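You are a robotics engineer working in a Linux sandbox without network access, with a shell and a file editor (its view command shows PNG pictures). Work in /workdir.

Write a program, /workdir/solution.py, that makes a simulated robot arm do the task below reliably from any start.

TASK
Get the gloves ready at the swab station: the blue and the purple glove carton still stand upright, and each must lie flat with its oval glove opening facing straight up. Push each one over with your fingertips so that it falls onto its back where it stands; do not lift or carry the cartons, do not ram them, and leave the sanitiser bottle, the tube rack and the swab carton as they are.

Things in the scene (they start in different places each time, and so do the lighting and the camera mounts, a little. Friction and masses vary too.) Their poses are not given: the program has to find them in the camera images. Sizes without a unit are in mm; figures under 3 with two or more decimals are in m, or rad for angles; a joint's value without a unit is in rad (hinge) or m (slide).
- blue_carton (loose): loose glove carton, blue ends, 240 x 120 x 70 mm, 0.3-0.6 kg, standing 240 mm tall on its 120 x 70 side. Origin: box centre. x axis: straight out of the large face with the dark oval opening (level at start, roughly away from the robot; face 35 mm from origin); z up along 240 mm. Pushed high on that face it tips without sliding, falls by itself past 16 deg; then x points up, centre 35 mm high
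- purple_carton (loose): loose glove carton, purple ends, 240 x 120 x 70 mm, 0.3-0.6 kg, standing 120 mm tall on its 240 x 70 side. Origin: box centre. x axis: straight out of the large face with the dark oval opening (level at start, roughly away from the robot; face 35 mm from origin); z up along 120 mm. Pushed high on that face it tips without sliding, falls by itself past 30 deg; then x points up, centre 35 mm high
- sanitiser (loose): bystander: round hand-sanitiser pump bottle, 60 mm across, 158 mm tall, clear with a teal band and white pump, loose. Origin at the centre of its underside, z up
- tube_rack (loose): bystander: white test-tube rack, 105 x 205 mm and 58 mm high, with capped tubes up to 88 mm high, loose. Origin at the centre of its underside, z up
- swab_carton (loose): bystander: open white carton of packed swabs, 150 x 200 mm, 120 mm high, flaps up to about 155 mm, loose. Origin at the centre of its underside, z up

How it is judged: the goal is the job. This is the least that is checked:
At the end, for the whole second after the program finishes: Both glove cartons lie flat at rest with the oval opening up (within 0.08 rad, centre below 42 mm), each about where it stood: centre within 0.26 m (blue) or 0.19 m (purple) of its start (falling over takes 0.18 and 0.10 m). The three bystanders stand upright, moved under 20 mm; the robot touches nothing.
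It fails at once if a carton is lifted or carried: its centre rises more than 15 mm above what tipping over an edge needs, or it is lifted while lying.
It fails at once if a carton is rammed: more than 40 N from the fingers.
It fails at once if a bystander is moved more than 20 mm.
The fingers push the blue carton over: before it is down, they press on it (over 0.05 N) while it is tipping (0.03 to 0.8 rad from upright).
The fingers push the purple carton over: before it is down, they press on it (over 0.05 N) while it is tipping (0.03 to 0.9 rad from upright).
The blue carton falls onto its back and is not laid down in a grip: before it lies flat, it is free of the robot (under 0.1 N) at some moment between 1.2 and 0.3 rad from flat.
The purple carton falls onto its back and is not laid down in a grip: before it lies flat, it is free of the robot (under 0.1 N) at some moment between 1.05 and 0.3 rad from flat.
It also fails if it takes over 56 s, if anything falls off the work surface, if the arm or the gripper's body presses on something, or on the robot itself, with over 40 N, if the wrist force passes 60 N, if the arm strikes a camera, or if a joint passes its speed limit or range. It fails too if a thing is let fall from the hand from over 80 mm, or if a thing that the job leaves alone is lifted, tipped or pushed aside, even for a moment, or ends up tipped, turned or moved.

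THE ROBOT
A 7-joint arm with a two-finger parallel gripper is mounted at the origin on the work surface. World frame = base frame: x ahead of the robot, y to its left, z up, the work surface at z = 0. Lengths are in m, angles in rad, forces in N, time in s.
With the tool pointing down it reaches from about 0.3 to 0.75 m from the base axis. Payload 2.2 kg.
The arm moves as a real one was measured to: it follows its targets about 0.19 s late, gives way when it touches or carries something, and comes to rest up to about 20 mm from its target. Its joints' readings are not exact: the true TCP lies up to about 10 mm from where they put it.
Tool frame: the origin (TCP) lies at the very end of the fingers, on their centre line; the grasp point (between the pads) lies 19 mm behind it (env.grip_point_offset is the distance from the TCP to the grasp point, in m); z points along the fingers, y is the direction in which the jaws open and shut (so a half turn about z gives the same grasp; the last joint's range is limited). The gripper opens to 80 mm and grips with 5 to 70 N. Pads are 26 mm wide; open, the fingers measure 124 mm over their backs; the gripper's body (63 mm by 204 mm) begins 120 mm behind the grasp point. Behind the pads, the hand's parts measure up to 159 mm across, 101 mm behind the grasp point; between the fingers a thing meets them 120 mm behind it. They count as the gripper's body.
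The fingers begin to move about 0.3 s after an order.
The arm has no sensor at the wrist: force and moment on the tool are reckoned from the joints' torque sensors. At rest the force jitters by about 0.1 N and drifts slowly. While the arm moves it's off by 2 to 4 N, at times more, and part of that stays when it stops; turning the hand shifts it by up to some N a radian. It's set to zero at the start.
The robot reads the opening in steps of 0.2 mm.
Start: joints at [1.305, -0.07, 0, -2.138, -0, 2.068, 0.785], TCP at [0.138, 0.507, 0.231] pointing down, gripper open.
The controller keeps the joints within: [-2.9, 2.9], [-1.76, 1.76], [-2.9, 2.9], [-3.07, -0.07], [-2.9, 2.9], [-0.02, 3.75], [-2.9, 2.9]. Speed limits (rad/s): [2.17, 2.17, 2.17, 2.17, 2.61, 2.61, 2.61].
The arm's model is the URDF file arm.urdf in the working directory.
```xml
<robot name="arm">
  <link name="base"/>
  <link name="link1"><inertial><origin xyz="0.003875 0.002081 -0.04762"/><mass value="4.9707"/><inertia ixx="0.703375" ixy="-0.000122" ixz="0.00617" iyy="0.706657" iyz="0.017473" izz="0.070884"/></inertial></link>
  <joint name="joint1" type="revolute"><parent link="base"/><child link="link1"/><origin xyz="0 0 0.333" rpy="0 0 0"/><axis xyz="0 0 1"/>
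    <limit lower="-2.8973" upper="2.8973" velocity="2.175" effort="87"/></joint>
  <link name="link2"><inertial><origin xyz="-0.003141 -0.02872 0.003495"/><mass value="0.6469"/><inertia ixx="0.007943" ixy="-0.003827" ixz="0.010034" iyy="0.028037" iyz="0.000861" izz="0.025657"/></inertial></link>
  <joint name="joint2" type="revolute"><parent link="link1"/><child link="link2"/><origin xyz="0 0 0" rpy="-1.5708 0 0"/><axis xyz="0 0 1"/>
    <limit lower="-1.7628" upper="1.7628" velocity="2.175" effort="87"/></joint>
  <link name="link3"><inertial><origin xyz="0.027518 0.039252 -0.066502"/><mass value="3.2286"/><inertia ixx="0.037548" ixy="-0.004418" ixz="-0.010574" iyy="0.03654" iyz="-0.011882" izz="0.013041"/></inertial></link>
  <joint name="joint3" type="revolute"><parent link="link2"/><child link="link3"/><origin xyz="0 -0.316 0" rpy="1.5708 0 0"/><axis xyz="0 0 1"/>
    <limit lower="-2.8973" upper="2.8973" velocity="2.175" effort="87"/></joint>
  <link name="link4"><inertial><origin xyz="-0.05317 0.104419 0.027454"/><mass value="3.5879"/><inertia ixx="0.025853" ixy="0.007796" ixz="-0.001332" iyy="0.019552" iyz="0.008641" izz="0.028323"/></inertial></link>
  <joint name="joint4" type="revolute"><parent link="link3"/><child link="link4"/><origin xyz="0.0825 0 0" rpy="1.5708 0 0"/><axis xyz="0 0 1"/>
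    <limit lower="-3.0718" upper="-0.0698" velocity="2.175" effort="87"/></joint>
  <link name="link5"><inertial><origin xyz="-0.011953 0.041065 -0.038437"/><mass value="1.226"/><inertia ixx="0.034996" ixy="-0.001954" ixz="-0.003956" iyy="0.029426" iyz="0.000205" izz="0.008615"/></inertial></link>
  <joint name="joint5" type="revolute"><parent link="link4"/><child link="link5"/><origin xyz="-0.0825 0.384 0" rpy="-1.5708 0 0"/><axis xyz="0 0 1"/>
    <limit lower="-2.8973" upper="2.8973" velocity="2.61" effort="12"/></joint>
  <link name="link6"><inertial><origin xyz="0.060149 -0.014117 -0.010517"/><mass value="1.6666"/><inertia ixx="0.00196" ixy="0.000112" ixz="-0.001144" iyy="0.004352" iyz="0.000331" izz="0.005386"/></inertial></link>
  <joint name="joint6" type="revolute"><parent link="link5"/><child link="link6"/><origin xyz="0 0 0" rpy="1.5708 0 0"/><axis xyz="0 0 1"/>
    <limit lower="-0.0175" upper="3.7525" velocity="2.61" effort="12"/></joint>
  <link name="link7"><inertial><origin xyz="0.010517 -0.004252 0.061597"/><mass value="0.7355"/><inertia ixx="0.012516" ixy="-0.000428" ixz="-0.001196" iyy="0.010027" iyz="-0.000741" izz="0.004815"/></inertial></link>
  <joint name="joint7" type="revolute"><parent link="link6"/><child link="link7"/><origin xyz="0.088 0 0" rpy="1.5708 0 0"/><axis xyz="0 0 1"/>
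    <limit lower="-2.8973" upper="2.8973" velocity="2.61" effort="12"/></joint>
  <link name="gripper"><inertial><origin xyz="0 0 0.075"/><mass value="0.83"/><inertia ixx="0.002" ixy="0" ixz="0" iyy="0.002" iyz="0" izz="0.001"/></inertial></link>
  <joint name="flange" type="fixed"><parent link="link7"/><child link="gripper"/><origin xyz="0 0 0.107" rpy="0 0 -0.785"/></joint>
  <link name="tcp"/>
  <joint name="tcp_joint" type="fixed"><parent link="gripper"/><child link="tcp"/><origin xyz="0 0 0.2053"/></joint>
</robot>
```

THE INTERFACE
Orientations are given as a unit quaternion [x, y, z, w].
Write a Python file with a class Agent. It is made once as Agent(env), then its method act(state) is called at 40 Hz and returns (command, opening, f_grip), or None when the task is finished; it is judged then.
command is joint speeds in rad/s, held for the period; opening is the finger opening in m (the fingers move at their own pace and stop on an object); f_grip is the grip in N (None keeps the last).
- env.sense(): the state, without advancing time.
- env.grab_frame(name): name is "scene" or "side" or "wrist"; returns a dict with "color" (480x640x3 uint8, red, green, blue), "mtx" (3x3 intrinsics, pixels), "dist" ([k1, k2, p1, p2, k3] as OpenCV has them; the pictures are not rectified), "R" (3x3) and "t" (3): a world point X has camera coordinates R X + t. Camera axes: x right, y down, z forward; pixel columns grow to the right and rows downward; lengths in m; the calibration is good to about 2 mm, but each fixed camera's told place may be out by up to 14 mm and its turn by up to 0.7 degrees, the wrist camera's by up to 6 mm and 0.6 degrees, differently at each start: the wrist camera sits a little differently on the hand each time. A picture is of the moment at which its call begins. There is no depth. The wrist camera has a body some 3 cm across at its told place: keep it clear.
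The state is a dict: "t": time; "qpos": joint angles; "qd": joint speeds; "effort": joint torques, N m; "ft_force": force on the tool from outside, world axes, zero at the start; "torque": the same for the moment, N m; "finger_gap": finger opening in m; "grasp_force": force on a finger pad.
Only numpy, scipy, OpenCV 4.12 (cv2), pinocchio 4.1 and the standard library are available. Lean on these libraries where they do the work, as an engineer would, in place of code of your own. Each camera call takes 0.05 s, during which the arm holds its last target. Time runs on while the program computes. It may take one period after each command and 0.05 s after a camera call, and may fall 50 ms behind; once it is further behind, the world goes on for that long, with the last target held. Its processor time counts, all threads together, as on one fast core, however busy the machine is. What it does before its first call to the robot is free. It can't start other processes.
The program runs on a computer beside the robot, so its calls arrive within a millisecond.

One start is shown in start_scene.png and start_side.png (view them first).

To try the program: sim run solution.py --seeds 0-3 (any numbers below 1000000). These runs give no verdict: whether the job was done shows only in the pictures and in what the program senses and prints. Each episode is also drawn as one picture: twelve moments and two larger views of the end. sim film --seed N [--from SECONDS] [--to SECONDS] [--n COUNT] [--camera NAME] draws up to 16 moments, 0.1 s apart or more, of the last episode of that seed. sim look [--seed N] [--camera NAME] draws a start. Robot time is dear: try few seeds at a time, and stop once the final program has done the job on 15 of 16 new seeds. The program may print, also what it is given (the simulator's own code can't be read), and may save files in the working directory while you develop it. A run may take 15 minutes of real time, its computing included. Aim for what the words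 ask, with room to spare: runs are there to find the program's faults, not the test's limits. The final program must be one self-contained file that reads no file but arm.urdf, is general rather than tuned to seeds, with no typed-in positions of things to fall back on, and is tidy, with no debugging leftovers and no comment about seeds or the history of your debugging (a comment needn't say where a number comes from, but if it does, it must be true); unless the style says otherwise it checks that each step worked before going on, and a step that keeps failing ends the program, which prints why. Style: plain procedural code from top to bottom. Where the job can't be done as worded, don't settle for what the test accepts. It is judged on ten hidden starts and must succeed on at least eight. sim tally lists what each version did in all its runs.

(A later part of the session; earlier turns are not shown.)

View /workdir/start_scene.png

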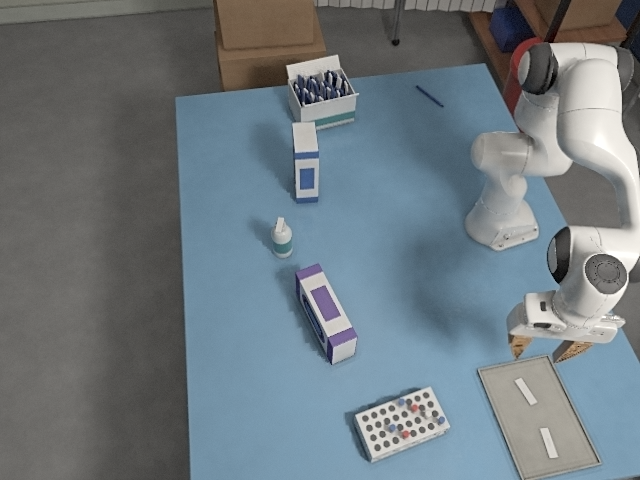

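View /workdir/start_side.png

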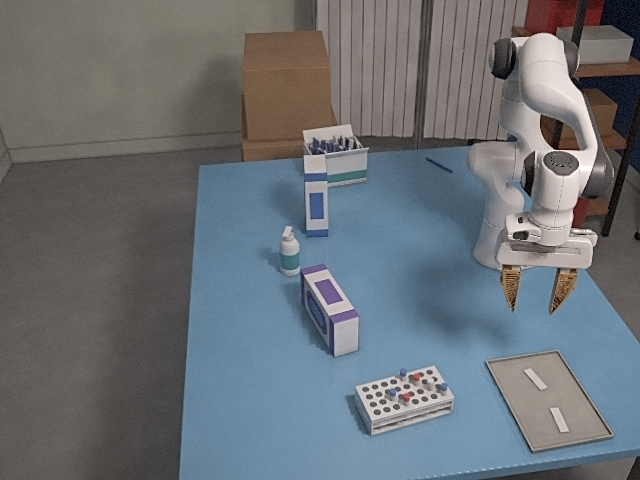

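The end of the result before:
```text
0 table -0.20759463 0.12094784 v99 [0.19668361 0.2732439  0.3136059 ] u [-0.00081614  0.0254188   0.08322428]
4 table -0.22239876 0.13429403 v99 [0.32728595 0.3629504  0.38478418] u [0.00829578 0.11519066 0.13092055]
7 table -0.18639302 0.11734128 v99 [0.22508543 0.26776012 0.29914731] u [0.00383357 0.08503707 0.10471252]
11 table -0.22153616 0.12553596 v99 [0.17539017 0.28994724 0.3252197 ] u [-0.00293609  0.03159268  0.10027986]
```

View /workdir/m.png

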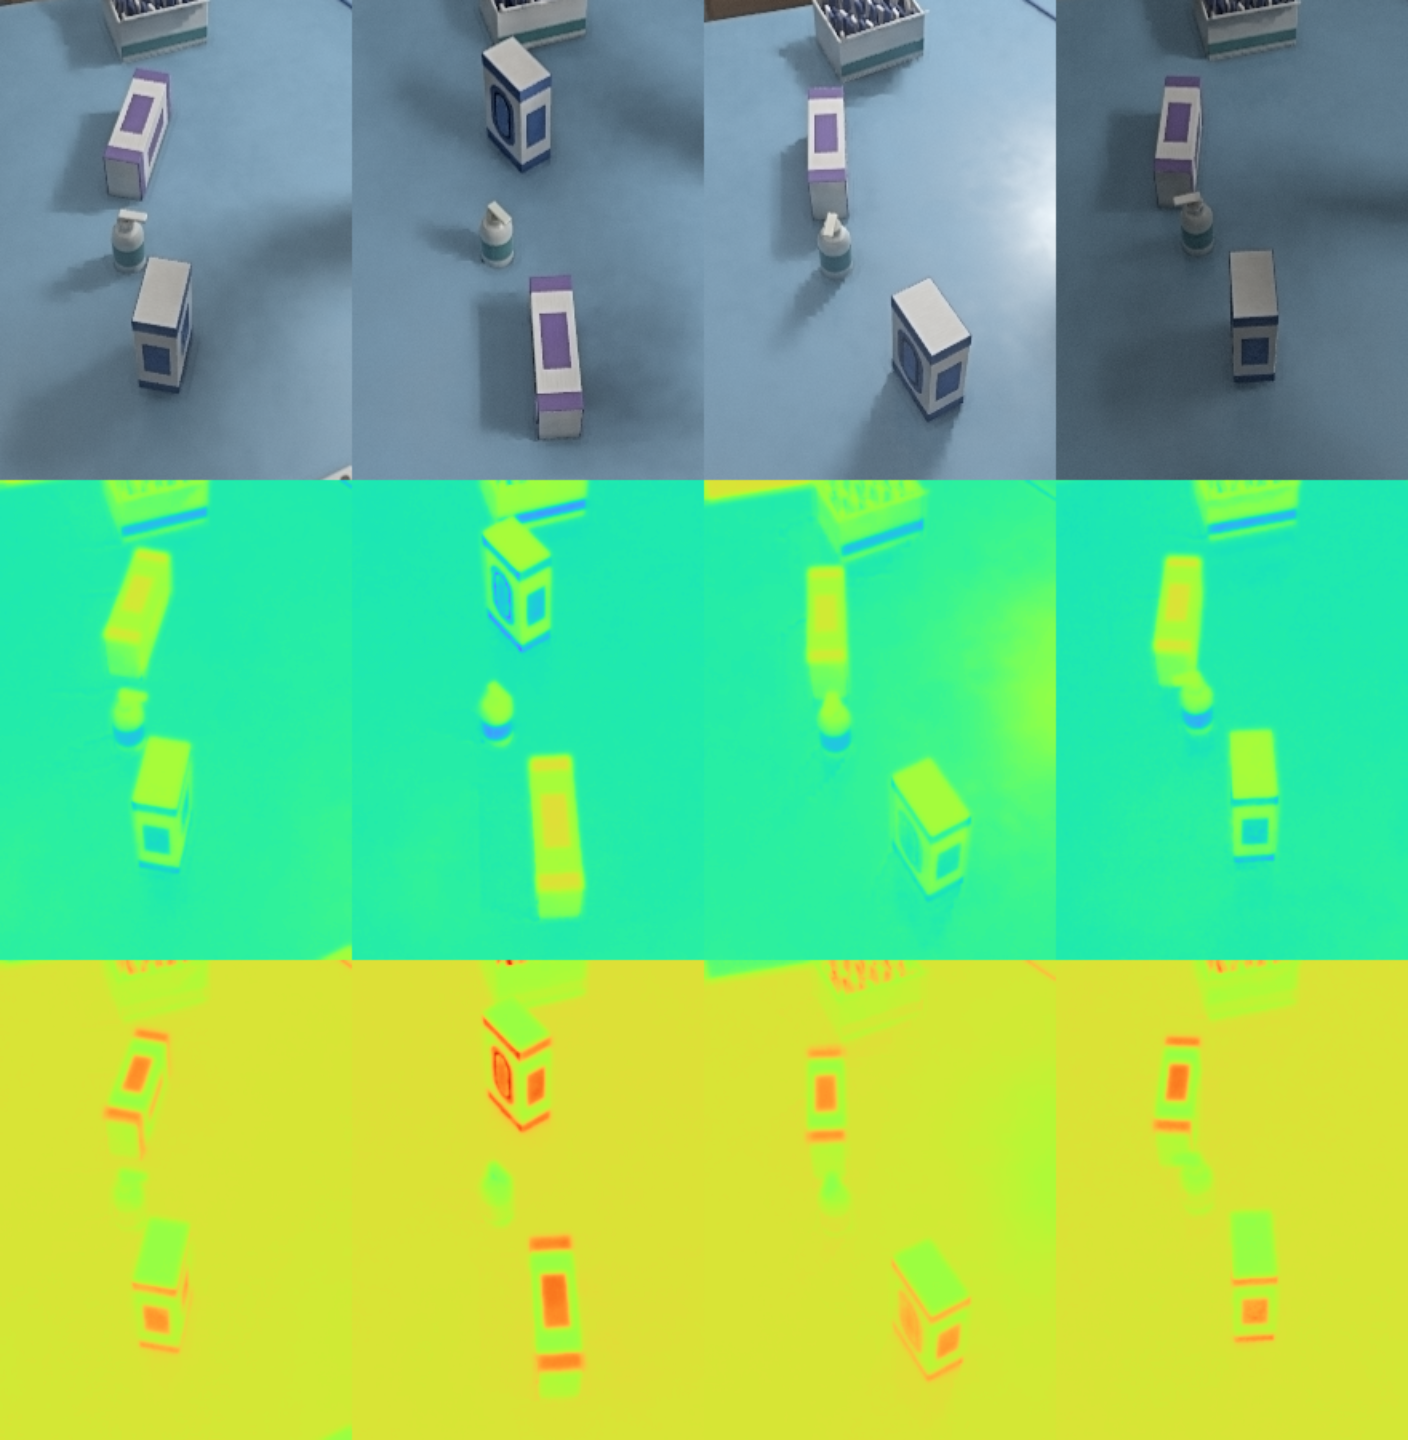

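```bash
cd /workdir; cat > vis.py <<'E'
import cv2
import numpy as np
from scipy.optimize import minimize
from scipy.spatial.transform import Rotation
from scipy.stats import qmc

HALF = np.array([0.035, 0.060, 0.120])
BAND = 0.028
SIDE_LABEL = np.array([0.021, 0.050])
BACK_LABEL = np.array([0.036, 0.050])
OVAL = np.array([0.036, 0.075])
RIM = 0.008
WHITE, TABLE, GLOVE = (0.0, 0.0), (-0.21, 0.12), (-0.25, 0.30)
CARTONS = {
    "blue": {"ink": (-0.27, 0.33), "roll": 0.0, "height": 0.240},
    "purple": {"ink": (0.12, 0.33), "roll": np.pi / 2, "height": 0.120},
}

def chroma(frame, blur):
    light = np.log(cv2.GaussianBlur(frame["color"].astype(np.float32), (0, 0), blur) + 8.0)
    return np.dstack([light[..., 0] - light[..., 1], light[..., 2] - light[..., 1]])

def project(frame, points):
    cam = points @ frame["R"].T + frame["t"]
    xy = cam[..., :2] / np.maximum(cam[..., 2:], 0.01)
    r2 = np.minimum((xy ** 2).sum(-1, keepdims=True), 1.5)
    k1, k2, _, _, k3 = frame["dist"]
    xy = xy * (1 + r2 * (k1 + r2 * (k2 + r2 * k3)))
    return xy * np.diag(frame["mtx"])[:2] + frame["mtx"][:2, 2]

def carton_model(name, pitch):
    points, normals, beyond, colours = [], [], [], []
    for axis in range(3):
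        for sign in (1, -1):
            span = [a for a in range(3) if a != axis]
            half = HALF[span] + RIM
            count = int(4 * half.prod() / pitch ** 2)
            p = np.zeros((count, 3))
            p[:, span] = (2 * qmc.Halton(2, scramble=False).random(count) - 1) * half
            p[:, axis] = sign * HALF[axis]
            out = np.sign(p) * (np.abs(p) > HALF)
            c = np.tile(WHITE, (count, 1))
            flat = np.abs(p[:, span])
            if axis != 2:
                c[flat[:, 1] > HALF[2] - BAND] = CARTONS[name]["ink"]
            if axis == 1:
                c[(flat < SIDE_LABEL).all(1)] = CARTONS[name]["ink"]
            if axis == 0 and sign < 0:
                c[(flat < BACK_LABEL).all(1)] = CARTONS[name]["ink"]
            if axis == 0 and sign > 0:
                c[((flat / OVAL) ** 2).sum(1) < 1] = GLOVE
            c[out.any(1)] = TABLE
            keep = np.abs(out).sum(1) < 2
            points.append(p[keep]); beyond.append(out[keep]); colours.append(c[keep])
            normals.append(np.tile(sign * np.eye(3)[axis], (keep.sum(), 1)))
    return [np.vstack(a) for a in (points, normals, beyond, colours)]

def carton_rotation(name, yaw, lying=False):
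    return Rotation.from_euler("ZYX", [yaw, -np.pi / 2 * lying, CARTONS[name]["roll"]]).as_matrix()

def match(frame, image, model, centres, rotation):
    points, normals, beyond, colours = model
    eye = (-frame["R"].T @ frame["t"] - centres) @ rotation
    weight = np.maximum(eye @ normals.T - np.abs(normals) @ HALF, 0)
    weight *= eye @ beyond.T <= np.abs(beyond) @ HALF
    used = weight.any(0)
    weight, colours = weight[:, used], colours[used]
    pixels = project(frame, centres[:, None] + points[used] @ rotation.T).astype(np.float32)
    weight = weight * ((pixels > 0) & (pixels < (639, 479))).all(-1)
    weight = (weight / (weight.sum(1, keepdims=True) + 1e-9))[..., None]
    seen = cv2.remap(image, pixels, None, cv2.INTER_LINEAR)
    seen = seen - (weight * seen).sum(1, keepdims=True)
    wanted = colours - (weight * colours).sum(1, keepdims=True)
    power = lambda a, b: (weight * a * b).sum((1, 2))
    return power(seen, wanted) / np.sqrt((power(seen, seen) + 1e-3) * (power(wanted, wanted) + 1e-3))

def refine(frame, name, centre, yaw, lying=False, free_z=False, stages=((2.0,0.006),(0.8,0.004))):
    scale = np.array([0.01, 0.01, 0.01 * free_z, 0.08])
    pose = np.append(centre, yaw)
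    for blur, pitch in stages:
        image, model = chroma(frame, blur), carton_model(name, pitch)
        def cost(step):
            p = pose + step * scale
            return -match(frame, image, model, p[None, :3], carton_rotation(name, p[3], lying))[0]
        best = minimize(cost, np.zeros(4), method="Nelder-Mead", options={"initial_simplex": np.vstack([np.zeros(4), np.eye(4)*blur/2]), "xatol": 0.02, "fatol": 1e-3})
        pose = pose + best.x * scale
    return pose[:3], pose[3], -best.fun

def search(frame, name):
    image, model = chroma(frame, 2.5), carton_model(name, 0.02)
    x, y = np.meshgrid(np.arange(0.25, 0.8, 0.015), np.arange(-0.6, 0.6, 0.015))
    centres = np.column_stack([x.ravel(), y.ravel(), np.full(x.size, CARTONS[name]["height"] / 2)])
    yaws = np.arange(-1.2, 1.21, 0.3)
    scores = np.array([match(frame, image, model, centres, carton_rotation(name, a)) for a in yaws])
    i,j=np.unravel_index(scores.argmax(),scores.shape)
    far=np.linalg.norm(centres-centres[j],axis=1)>0.08
    print('   coarse',scores.max().round(2),scores[:,far].max().round(2),end=' ')
    return refine(frame,name,centres[j],yaws[i])
E
cat > t1.py <<'E'
import pickle,glob,time,itertools
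from vis import *
np.set_printoptions(precision=4,suppress=True)
D=[pickle.load(open(f,'rb')) for f in sorted(glob.glob('data/s_*.pkl'))]
I=[]
for d in D:
    f=d['scene'];im=cv2.resize(f['color'][...,::-1],None,fx=2,fy=2,interpolation=cv2.INTER_CUBIC)
    for n in CARTONS:
        t=time.process_time();c,yaw,s=search(f,n);print(n,c,round(yaw,2),round(s,2),'r',np.hypot(*c[:2]).round(3),'t',round(time.process_time()-t,2),end=' ')
        c2,y2,s2=refine(d['side'],n,c,yaw);print('side',c2-c,round(y2-yaw,2),round(s2,2))
        for p in project(f,c+(np.array(list(itertools.product((-1,1),repeat=3)))*HALF)@carton_rotation(n,yaw).T): cv2.circle(im,tuple(np.round(p*2+.5).astype(int)),2,(0,0,255),-1)
    I.append(im[200:840,460:760])
cv2.imwrite('m.png',np.vstack([np.hstack(I[:6]),np.hstack(I[6:])]))
E
OMP_NUM_THREADS=1 python3 t1.py
```

View /workdir/m.png

```text
   coarse 0.67 0.38 blue [0.5908 0.2292 0.12  ] -0.4 0.79 r 0.634 t 1.75 side [0.0116 0.013  0.    ] -0.0 0.81
   coarse 0.56 0.29 purple [ 0.5464 -0.2498  0.06  ] -0.45 0.75 r 0.601 t 1.48 side [0.0131 0.026  0.    ] 0.01 0.71
   coarse 0.6 0.39 blue [0.5565 0.2147 0.12  ] -0.25 0.74 r 0.597 t 1.34 side [0.0015 0.0211 0.    ] -0.2 0.82
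   coarse 0.63 0.21 purple [ 0.5661 -0.2027  0.06  ] 0.31 0.79 r 0.601 t 1.54 side [0.0144 0.0243 0.    ] -0.0 0.75
   coarse 0.74 0.4 blue [0.5076 0.2417 0.12  ] -0.34 0.86 r 0.562 t 1.38 side [0.0213 0.0012 0.    ] -0.06 0.85
   coarse 0.63 0.27 purple [ 0.5511 -0.1863  0.06  ] -0.61 0.8 r 0.582 t 1.68 side [ 0.0243 -0.0015  0.    ] -0.0 0.76
   coarse 0.64 0.39 blue [0.6147 0.2263 0.12  ] -0.16 0.76 r 0.655 t 2.63 side [0.0022 0.0137 0.    ] 0.05 0.74
   coarse 0.53 0.21 purple [ 0.5425 -0.2382  0.06  ] 0.46 0.78 r 0.592 t 1.35 side [0.0036 0.0187 0.    ] 0.0 0.71
   coarse 0.62 0.41 blue [ 0.5268 -0.2281  0.12  ] 0.47 0.82 r 0.574 t 1.36 side [-0.016  -0.0121  0.    ] 0.01 0.82
   coarse 0.61 0.27 purple [0.5513 0.2651 0.06  ] -0.14 0.86 r 0.612 t 1.66 side [-0.0125 -0.0069  0.    ] 0.01 0.87
   coarse 0.7 0.44 blue [0.4935 0.2224 0.12  ] -0.31 0.81 r 0.541 t 2.46 side [0.0175 0.0026 0.    ] -0.13 0.79
   coarse 0.56 0.28 purple [ 0.4921 -0.2141  0.06  ] -0.52 0.77 r 0.537 t 1.37 side [0.026  0.0014 0.    ] 0.0 0.73
   coarse 0.68 0.38 blue [ 0.4997 -0.1977  0.12  ] -0.2 0.86 r 0.537 t 3.05 side [ 0.0346 -0.0025  0.    ] 0.08 0.86
   coarse 0.56 0.24 purple [0.5415 0.2673 0.06  ] 0.44 0.83 r 0.604 t 2.12 side [ 0.0239 -0.0017  0.    ] 0.01 0.82
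   coarse 0.62 0.38 blue [0.5334 0.2546 0.12  ] 0.29 0.76 r 0.591 t 2.13 side [-0.026  -0.0154  0.    ] 0.01 0.81
   coarse 0.57 0.24 purple [ 0.6072 -0.2555  0.06  ] -0.14 0.79 r 0.659 t 1.91 side [-0.0266 -0.0186  0.    ] 0.01 0.74
   coarse 0.65 0.39 blue [ 0.4887 -0.2569  0.12  ] -0.21 0.87 r 0.552 t 1.85 side [0.0054 0.0355 0.    ] 0.08 0.86
   coarse 0.62 0.26 purple [0.5872 0.2401 0.06  ] -0.63 0.83 r 0.634 t 1.62 side [0.0007 0.0226 0.    ] -0.0 0.82
   coarse 0.67 0.4 blue [ 0.4957 -0.2352  0.12  ] 0.08 0.81 r 0.549 t 1.5 side [-0.0241 -0.028   0.    ] -0.18 0.86
   coarse 0.58 0.29 purple [0.493 0.216 0.06 ] -0.46 0.84 r 0.538 t 1.36 side [-0.0086 -0.0164  0.    ] -0.02 0.77
   coarse 0.61 0.4 blue [ 0.5684 -0.1863  0.12  ] 0.29 0.8 r 0.598 t 1.44 side [-0.0029  0.0327  0.    ] -0.37 0.79
   coarse 0.59 0.25 purple [0.5883 0.2324 0.06  ] 0.58 0.8 r 0.633 t 1.31 side [0.0129 0.0251 0.    ] -0.0 0.76
   coarse 0.67 0.39 blue [0.5609 0.2271 0.12  ] -0.14 0.85 r 0.605 t 1.45 side [-0.0128  0.0047  0.    ] 0.05 0.88
   coarse 0.6 0.24 purple [ 0.6274 -0.2194  0.06  ] -0.21 0.78 r 0.665 t 1.31 side [-0.0224  0.0017  0.    ] 0.13 0.72
```

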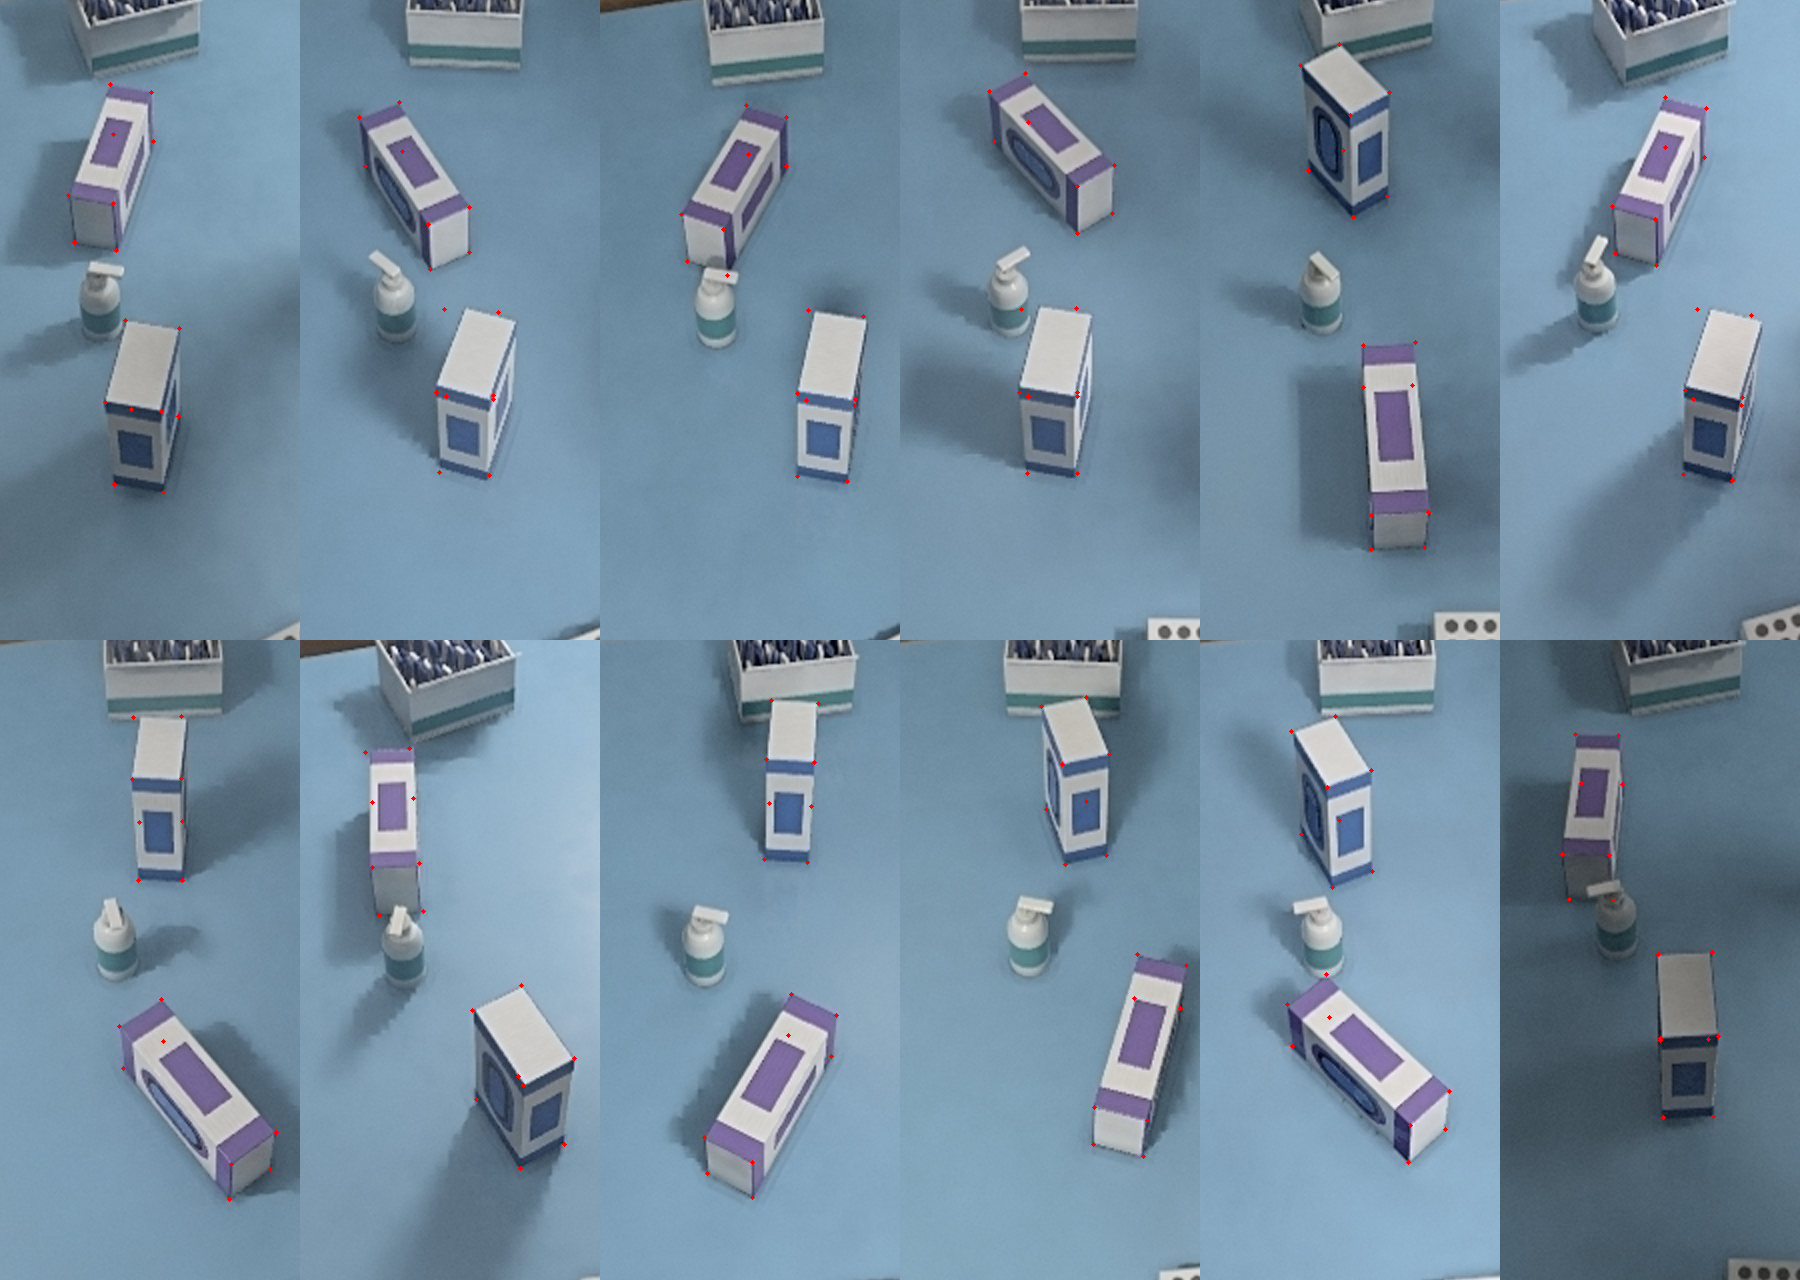

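```bash
cd /workdir; cat > hover.py <<'E'
import pickle,sys,numpy as np,pinocchio as pin
exec(open('/workdir/vis.py').read())
M=pin.buildModelFromUrdf('arm.urdf');Dd=M.createData();F=M.getFrameId('tcp')
def ik(p,yaw,q):
    R=Rotation.from_euler('ZX',[yaw,np.pi]).as_matrix();q=q.copy()
    for _ in range(100):
        J=pin.computeFrameJacobian(M,Dd,q,F,pin.LOCAL_WORLD_ALIGNED);pin.framesForwardKinematics(M,Dd,q);T=Dd.oMf[F]
        e=np.r_[p-T.translation,pin.log3(R@T.rotation.T)]
        if np.linalg.norm(e)<1e-5:break
        J[:,2]=0;d=J.T@np.linalg.solve(J@J.T+1e-4*np.eye(6),e);q+=d*min(1,.3/abs(d).max())
    return q
class Agent:
    def __init__(s,env): s.env=env;s.g=s.run();s.log=[];s.fr=[]
    def act(s,st): s.st=st;return next(s.g,None)
    def go(s,q,T,op,hold=1.):
        q0=s.q.copy();n=int(T*40)
        for k in range(1,n+1+int(hold*40)):
            u=min(k/n,1);r=q0+(q-q0)*u**3*(10-15*u+6*u*u)
            s.log.append(np.r_[s.st['t'],s.q,s.st['qpos'],s.st['ft_force']])
            v=(r-s.q)*40;s.q=r;yield v,op,10
    def run(s):
        s.q=s.st['qpos'].copy();f=s.env.grab_frame('scene');key=int(f['color'].sum())
        P={n:search(f,n) for n in CARTONS};print(P)
        yield from s.go(ik(np.array([.138,.507,.32]),1.305,s.q),.8,.08,0)
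        for n,(c,yaw,_) in P.items():
            h=CARTONS[n]['height'];d=np.array([np.cos(yaw),np.sin(yaw),0])
            yield from s.go(ik(np.r_[c[:2],.32],yaw,s.q),2.5,.08)
            s.fr.append((n,c,yaw,s.env.grab_frame('wrist')))
            yield from s.go(ik(np.r_[c[:2],h+.06]+.06*d,yaw,s.q),1.5,.08 if n=='blue' else 0.004)
            s.fr.append((n,c,yaw,s.env.grab_frame('wrist')))
        pickle.dump((np.array(s.log),s.fr),open(f'/workdir/data/h_{key}.pkl','wb'))
E
sim run hover.py --seeds 0-1; cat > t2.py <<'E'
import pickle,glob,cv2,numpy as np,pinocchio as pin
np.set_printoptions(precision=4,suppress=True,linewidth=200)
M=pin.buildModelFromUrdf('arm.urdf');Dd=M.createData();F=M.getFrameId('tcp')
def fk(q): pin.framesForwardKinematics(M,Dd,q);return Dd.oMf[F].translation.copy()
I=[]
for f in sorted(glob.glob('data/h_*')):
    L,fr=pickle.load(open(f,'rb'));I.append(np.hstack([x[3]['color'][...,::-1] for x in fr]))
    if len(I)==1:
      for i in range(8,len(L),10): print(L[i,0].round(2),L[i,8:15]-L[i-7,1:8],(fk(L[i,8:15])-fk(L[i-7,1:8]))*1000,L[i,15:].round(1))
cv2.imwrite('m.png',cv2.resize(np.vstack(I),None,fx=.75,fy=.75))
E
python3 t2.py
```

View /workdir/m.png

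```text
seed 0: ran (17.46 s, 3.11 s of it while the program computed)
  peaks (forces smoothed over 0.04 s; joint_speed as a share of its limit): {'wrist_N': 1.43, 'joint_speed': 0.35}
  printed:
       coarse 0.6 0.39    coarse 0.63 0.21 {'blue': (array([0.55654903, 0.21474047, 0.12      ]), np.float64(-0.24836100610003647), np.float64(0.7358528004359801)), 'purple': (array([ 0.56605178, -0.20275   ,  0.06      ]), np.float64(0.3107001811184802), np.float64(0.7904693126078879))}
seed 1: ran (17.67 s, 3.32 s of it while the program computed)
  peaks (forces smoothed over 0.04 s; joint_speed as a share of its limit): {'wrist_N': 1.54, 'joint_speed': 0.59}
  printed:
       coarse 0.62 0.41    coarse 0.61 0.27 {'blue': (array([ 0.52680543, -0.22814022,  0.12      ]), np.float64(0.4668977357620652), np.float64(0.8226994577208621)), 'purple': (array([0.55128857, 0.26511913, 0.06      ]), np.float64(-0.13866769270826582), np.float64(0.8573703761459872))}
seed 0 drawn, picture: /workdir/pics/film_14_0.png
seed 1 drawn, picture: /workdir/pics/film_14_1.png
2 run
3.36 [ 0.      0.0001 -0.0001 -0.0001  0.      0.0002 -0.0001] [ 0.017   0.0097 -0.0457] [ 0.4 -0.2 -0.5]
3.61 [ 0.      0.0099 -0.     -0.0155 -0.      0.0287 -0.0001] [ 0.4506  1.6566 -9.9967] [-0.8 -0.6 -4.1]
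3.86 [ 0.      0.011  -0.     -0.0181 -0.      0.0355 -0.    ] [  1.0786   3.9477 -11.3361] [-0.8  0.1 -0.2]
4.11 [ 0.     -0.003  -0.     -0.0122  0.      0.0259 -0.    ] [ 1.0636  3.8756 -1.9572] [-0.3  0.2  0.2]
4.36 [ 0.0036 -0.0046 -0.0007 -0.0134  0.      0.0238 -0.0033] [-0.7095  3.2713 -1.8615] [-1.5  0.2 -2.1]
4.61 [ 0.0076 -0.0132 -0.0021 -0.0248 -0.      0.0258 -0.0076] [-2.8261  0.7608 -2.6465] [-2.7  1.2 -0.6]
4.86 [ 0.0093 -0.0198 -0.0046 -0.034   0.      0.0303 -0.0145] [-3.0158 -0.5691 -3.0898] [-0.2 -0.4 -1.1]
5.11 [ 0.0104 -0.0204 -0.007  -0.0369  0.      0.0345 -0.0222] [-2.2489 -0.1235 -3.5404] [ 1.4 -0.5 -1.1]
5.36 [ 0.0105 -0.0192 -0.0092 -0.0372 -0.      0.0355 -0.029 ] [-1.214  -0.2404 -3.9909] [ 4.6 -2.   0.1]
5.61 [ 0.0095 -0.0178 -0.0105 -0.0366  0.      0.0353 -0.0332] [-0.2432 -0.9179 -4.272 ] [ 5.8 -4.4 -0.5]
5.86 [ 0.0077 -0.0167 -0.0109 -0.0355  0.      0.0342 -0.0336] [ 0.3782 -1.9023 -4.3022] [ 7.6 -7.3  0. ]
6.11 [ 0.0066 -0.0157 -0.0108 -0.0337 -0.      0.0326 -0.0301] [ 0.5793 -2.4992 -4.0929] [ 6.6 -8.5 -0.3]
6.36 [ 0.007  -0.0142 -0.0108 -0.0313 -0.      0.0308 -0.0232] [ 0.5994 -2.1705 -3.8718] [ 6.9 -9.9 -0.2]
6.61 [ 0.0089 -0.0129 -0.0109 -0.0291  0.      0.0297 -0.0147] [ 0.4939 -1.0253 -3.6722] [ 5.9 -8.7 -0.6]
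6.86 [ 0.0089 -0.0129 -0.0109 -0.0286  0.      0.0292 -0.0121] [ 0.5394 -1.0378 -3.4604] [ 5.4 -8.1 -0.9]
7.11 [ 0.009  -0.0129 -0.0108 -0.0286  0.      0.0292 -0.0118] [ 0.5062 -0.9734 -3.4701] [ 5.2 -8.  -0.7]
7.36 [ 0.0089 -0.0129 -0.0109 -0.0286  0.      0.0292 -0.0117] [ 0.5107 -1.0191 -3.469 ] [ 5.7 -8.2 -0.8]
7.66 [ 0.0089 -0.0129 -0.0109 -0.0286  0.      0.0292 -0.0117] [ 0.5383 -1.0172 -3.4627] [ 6.2 -8.1 -0.8]
7.91 [ 0.0103 -0.0149 -0.0108 -0.0304  0.      0.0295 -0.0103] [-0.2247 -0.4004 -3.1599] [ 6.8 -8.5 -0.5]
8.16 [ 0.0134 -0.0219 -0.0109 -0.0382  0.      0.0311 -0.0017] [-2.5762  0.716  -2.3813] [ 6.2 -9.5 -0.6]
8.41 [ 0.0138 -0.0264 -0.0109 -0.0451  0.0001  0.0339  0.0129] [-3.7088  0.6756 -2.3951] [ 5.4 -9.2 -0.3]
8.66 [ 0.0132 -0.0251 -0.0109 -0.0461  0.      0.0355  0.0169] [-3.2585  0.5382 -3.1407] [ 5.4 -9.9 -0.3]
8.91 [ 0.0122 -0.0195 -0.0109 -0.0404  0.0001  0.0341  0.0168] [-1.7974  0.4704 -3.8449] [  6.4 -10.   -0.3]
9.16 [ 0.0122 -0.0141 -0.0108 -0.0325  0.0001  0.0312  0.0167] [-0.4256  0.98   -3.7945] [ 5.5 -9.9 -0.6]
9.41 [ 0.0122 -0.0136 -0.0109 -0.0299  0.      0.0295  0.0167] [-0.1576  1.036  -2.9643] [ 5.8 -9.8 -0.2]
9.66 [ 0.0122 -0.0136 -0.0109 -0.0297 -0.      0.0293  0.0167] [-0.152   1.0153 -2.9392] [  5.8 -10.3  -0.4]
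9.91 [ 0.0123 -0.0136 -0.0108 -0.0298  0.      0.0293  0.0167] [-0.177   1.0755 -2.9527] [  5.8 -10.5  -0.1]
10.21 [ 0.0122 -0.0135 -0.0109 -0.0298  0.      0.0293  0.0167] [-0.1735  1.0036 -2.9924] [  5.9 -10.4  -0.2]
10.46 [ 0.0136 -0.0126 -0.0108 -0.0288  0.0001  0.0291  0.0167] [-0.2286  1.9931 -3.0986] [ 6.3 -8.4 -1.1]
10.71 [ 0.0155 -0.0058 -0.0108 -0.0217  0.      0.0282  0.0192] [ 1.1378  3.6226 -4.2029] [ 5.5 -8.7  0.6]
10.96 [ 0.0148  0.0093 -0.0109 -0.0059  0.      0.0259  0.0218] [ 5.1906  3.9031 -6.491 ] [ 7.  -7.6 -0.8]
11.21 [ 0.013   0.0252 -0.0109  0.0179  0.      0.0179  0.0243] [10.2605  2.7341 -5.8072] [ 7.  -7.4 -0.3]
11.46 [ 0.011   0.0324 -0.0109  0.0314  0.      0.013   0.026 ] [13.1431  0.1709 -4.1458] [ 7.7 -7.5 -0.9]
11.71 [ 0.0096  0.0329 -0.0108  0.0323  0.      0.0119  0.0265] [13.0337 -2.2753 -3.8639] [ 7.9 -6.6 -0.7]
11.96 [ 0.0093  0.0307 -0.0109  0.0301  0.0001  0.0111  0.0258] [11.9056 -3.6743 -3.3836] [ 6.7 -5.7 -1.4]
12.21 [ 0.0098  0.0274 -0.0109  0.0264  0.      0.0106  0.0238] [10.5443 -3.858  -3.0359] [ 6.2 -5.5 -0.1]
12.46 [ 0.0111  0.0244 -0.0109  0.0227 -0.      0.0103  0.0212] [ 9.5395 -3.14   -2.9556] [ 6.  -5.  -0.6]
12.71 [ 0.0128  0.0227 -0.0108  0.0204  0.0001  0.0102  0.0185] [ 9.1863 -1.9508 -3.0447] [ 6.7 -4.1 -0.3]
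12.96 [ 0.0128  0.0226 -0.0109  0.0199  0.      0.0102  0.0172] [ 9.0432 -1.9121 -3.2067] [ 7.1 -4.3 -0.1]
13.21 [ 0.0129  0.0226 -0.0109  0.0198 -0.      0.0102  0.0171] [ 9.0106 -1.9237 -3.2313] [ 7.2 -4.4 -0.1]
13.46 [ 0.0128  0.0226 -0.0108  0.0198  0.      0.0102  0.0171] [ 9.0196 -1.879  -3.2477] [ 6.4 -4.4 -0.1]
13.76 [ 0.0128  0.0227 -0.0109  0.0199  0.      0.0102  0.0171] [ 9.0301 -1.9094 -3.2614] [ 6.6 -4.6 -0.2]
14.01 [ 0.0113  0.0167 -0.0108  0.017   0.      0.0029  0.0156] [ 5.8171 -1.6778 -1.6938] [ 6.5 -4.4  0.1]
14.26 [ 0.0035 -0.0058 -0.0072  0.006   0.     -0.0173  0.0066] [-3.7927 -1.1038  4.9142] [ 4.8 -4.5  0.8]
14.51 [ 0.0011 -0.0089 -0.0062  0.0006  0.     -0.0158 -0.0087] [-4.8405 -1.7609  4.4746] [ 5.4 -5.5  0.7]
14.76 [ 0.0018 -0.0016 -0.0062  0.0028  0.     -0.0146 -0.0129] [-3.9731 -1.7345  1.097 ] [ 6.2 -5.  -1.2]
15.01 [ 0.0026  0.004  -0.0062  0.0071 -0.     -0.016  -0.0127] [-3.2187 -1.5811 -0.6691] [ 5.7 -4.4 -0.4]
15.26 [ 0.0024  0.0055 -0.0062  0.0093  0.0001 -0.0169 -0.0125] [-2.8624 -1.8039 -0.7157] [ 5.1 -5.6  0.7]
15.51 [ 0.0024  0.0054 -0.0062  0.0092  0.0001 -0.016  -0.0125] [-2.5815 -1.9043 -0.6192] [ 5.1 -5.8  0. ]
15.76 [ 0.0024  0.0055 -0.0062  0.0093  0.     -0.016  -0.0124] [-2.5617 -1.8954 -0.6099] [ 5.9 -5.6 -0. ]
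16.01 [ 0.0024  0.0055 -0.0063  0.0093  0.0001 -0.0159 -0.0125] [-2.5598 -1.9047 -0.6126] [ 5.5 -5.3 -0.1]
```

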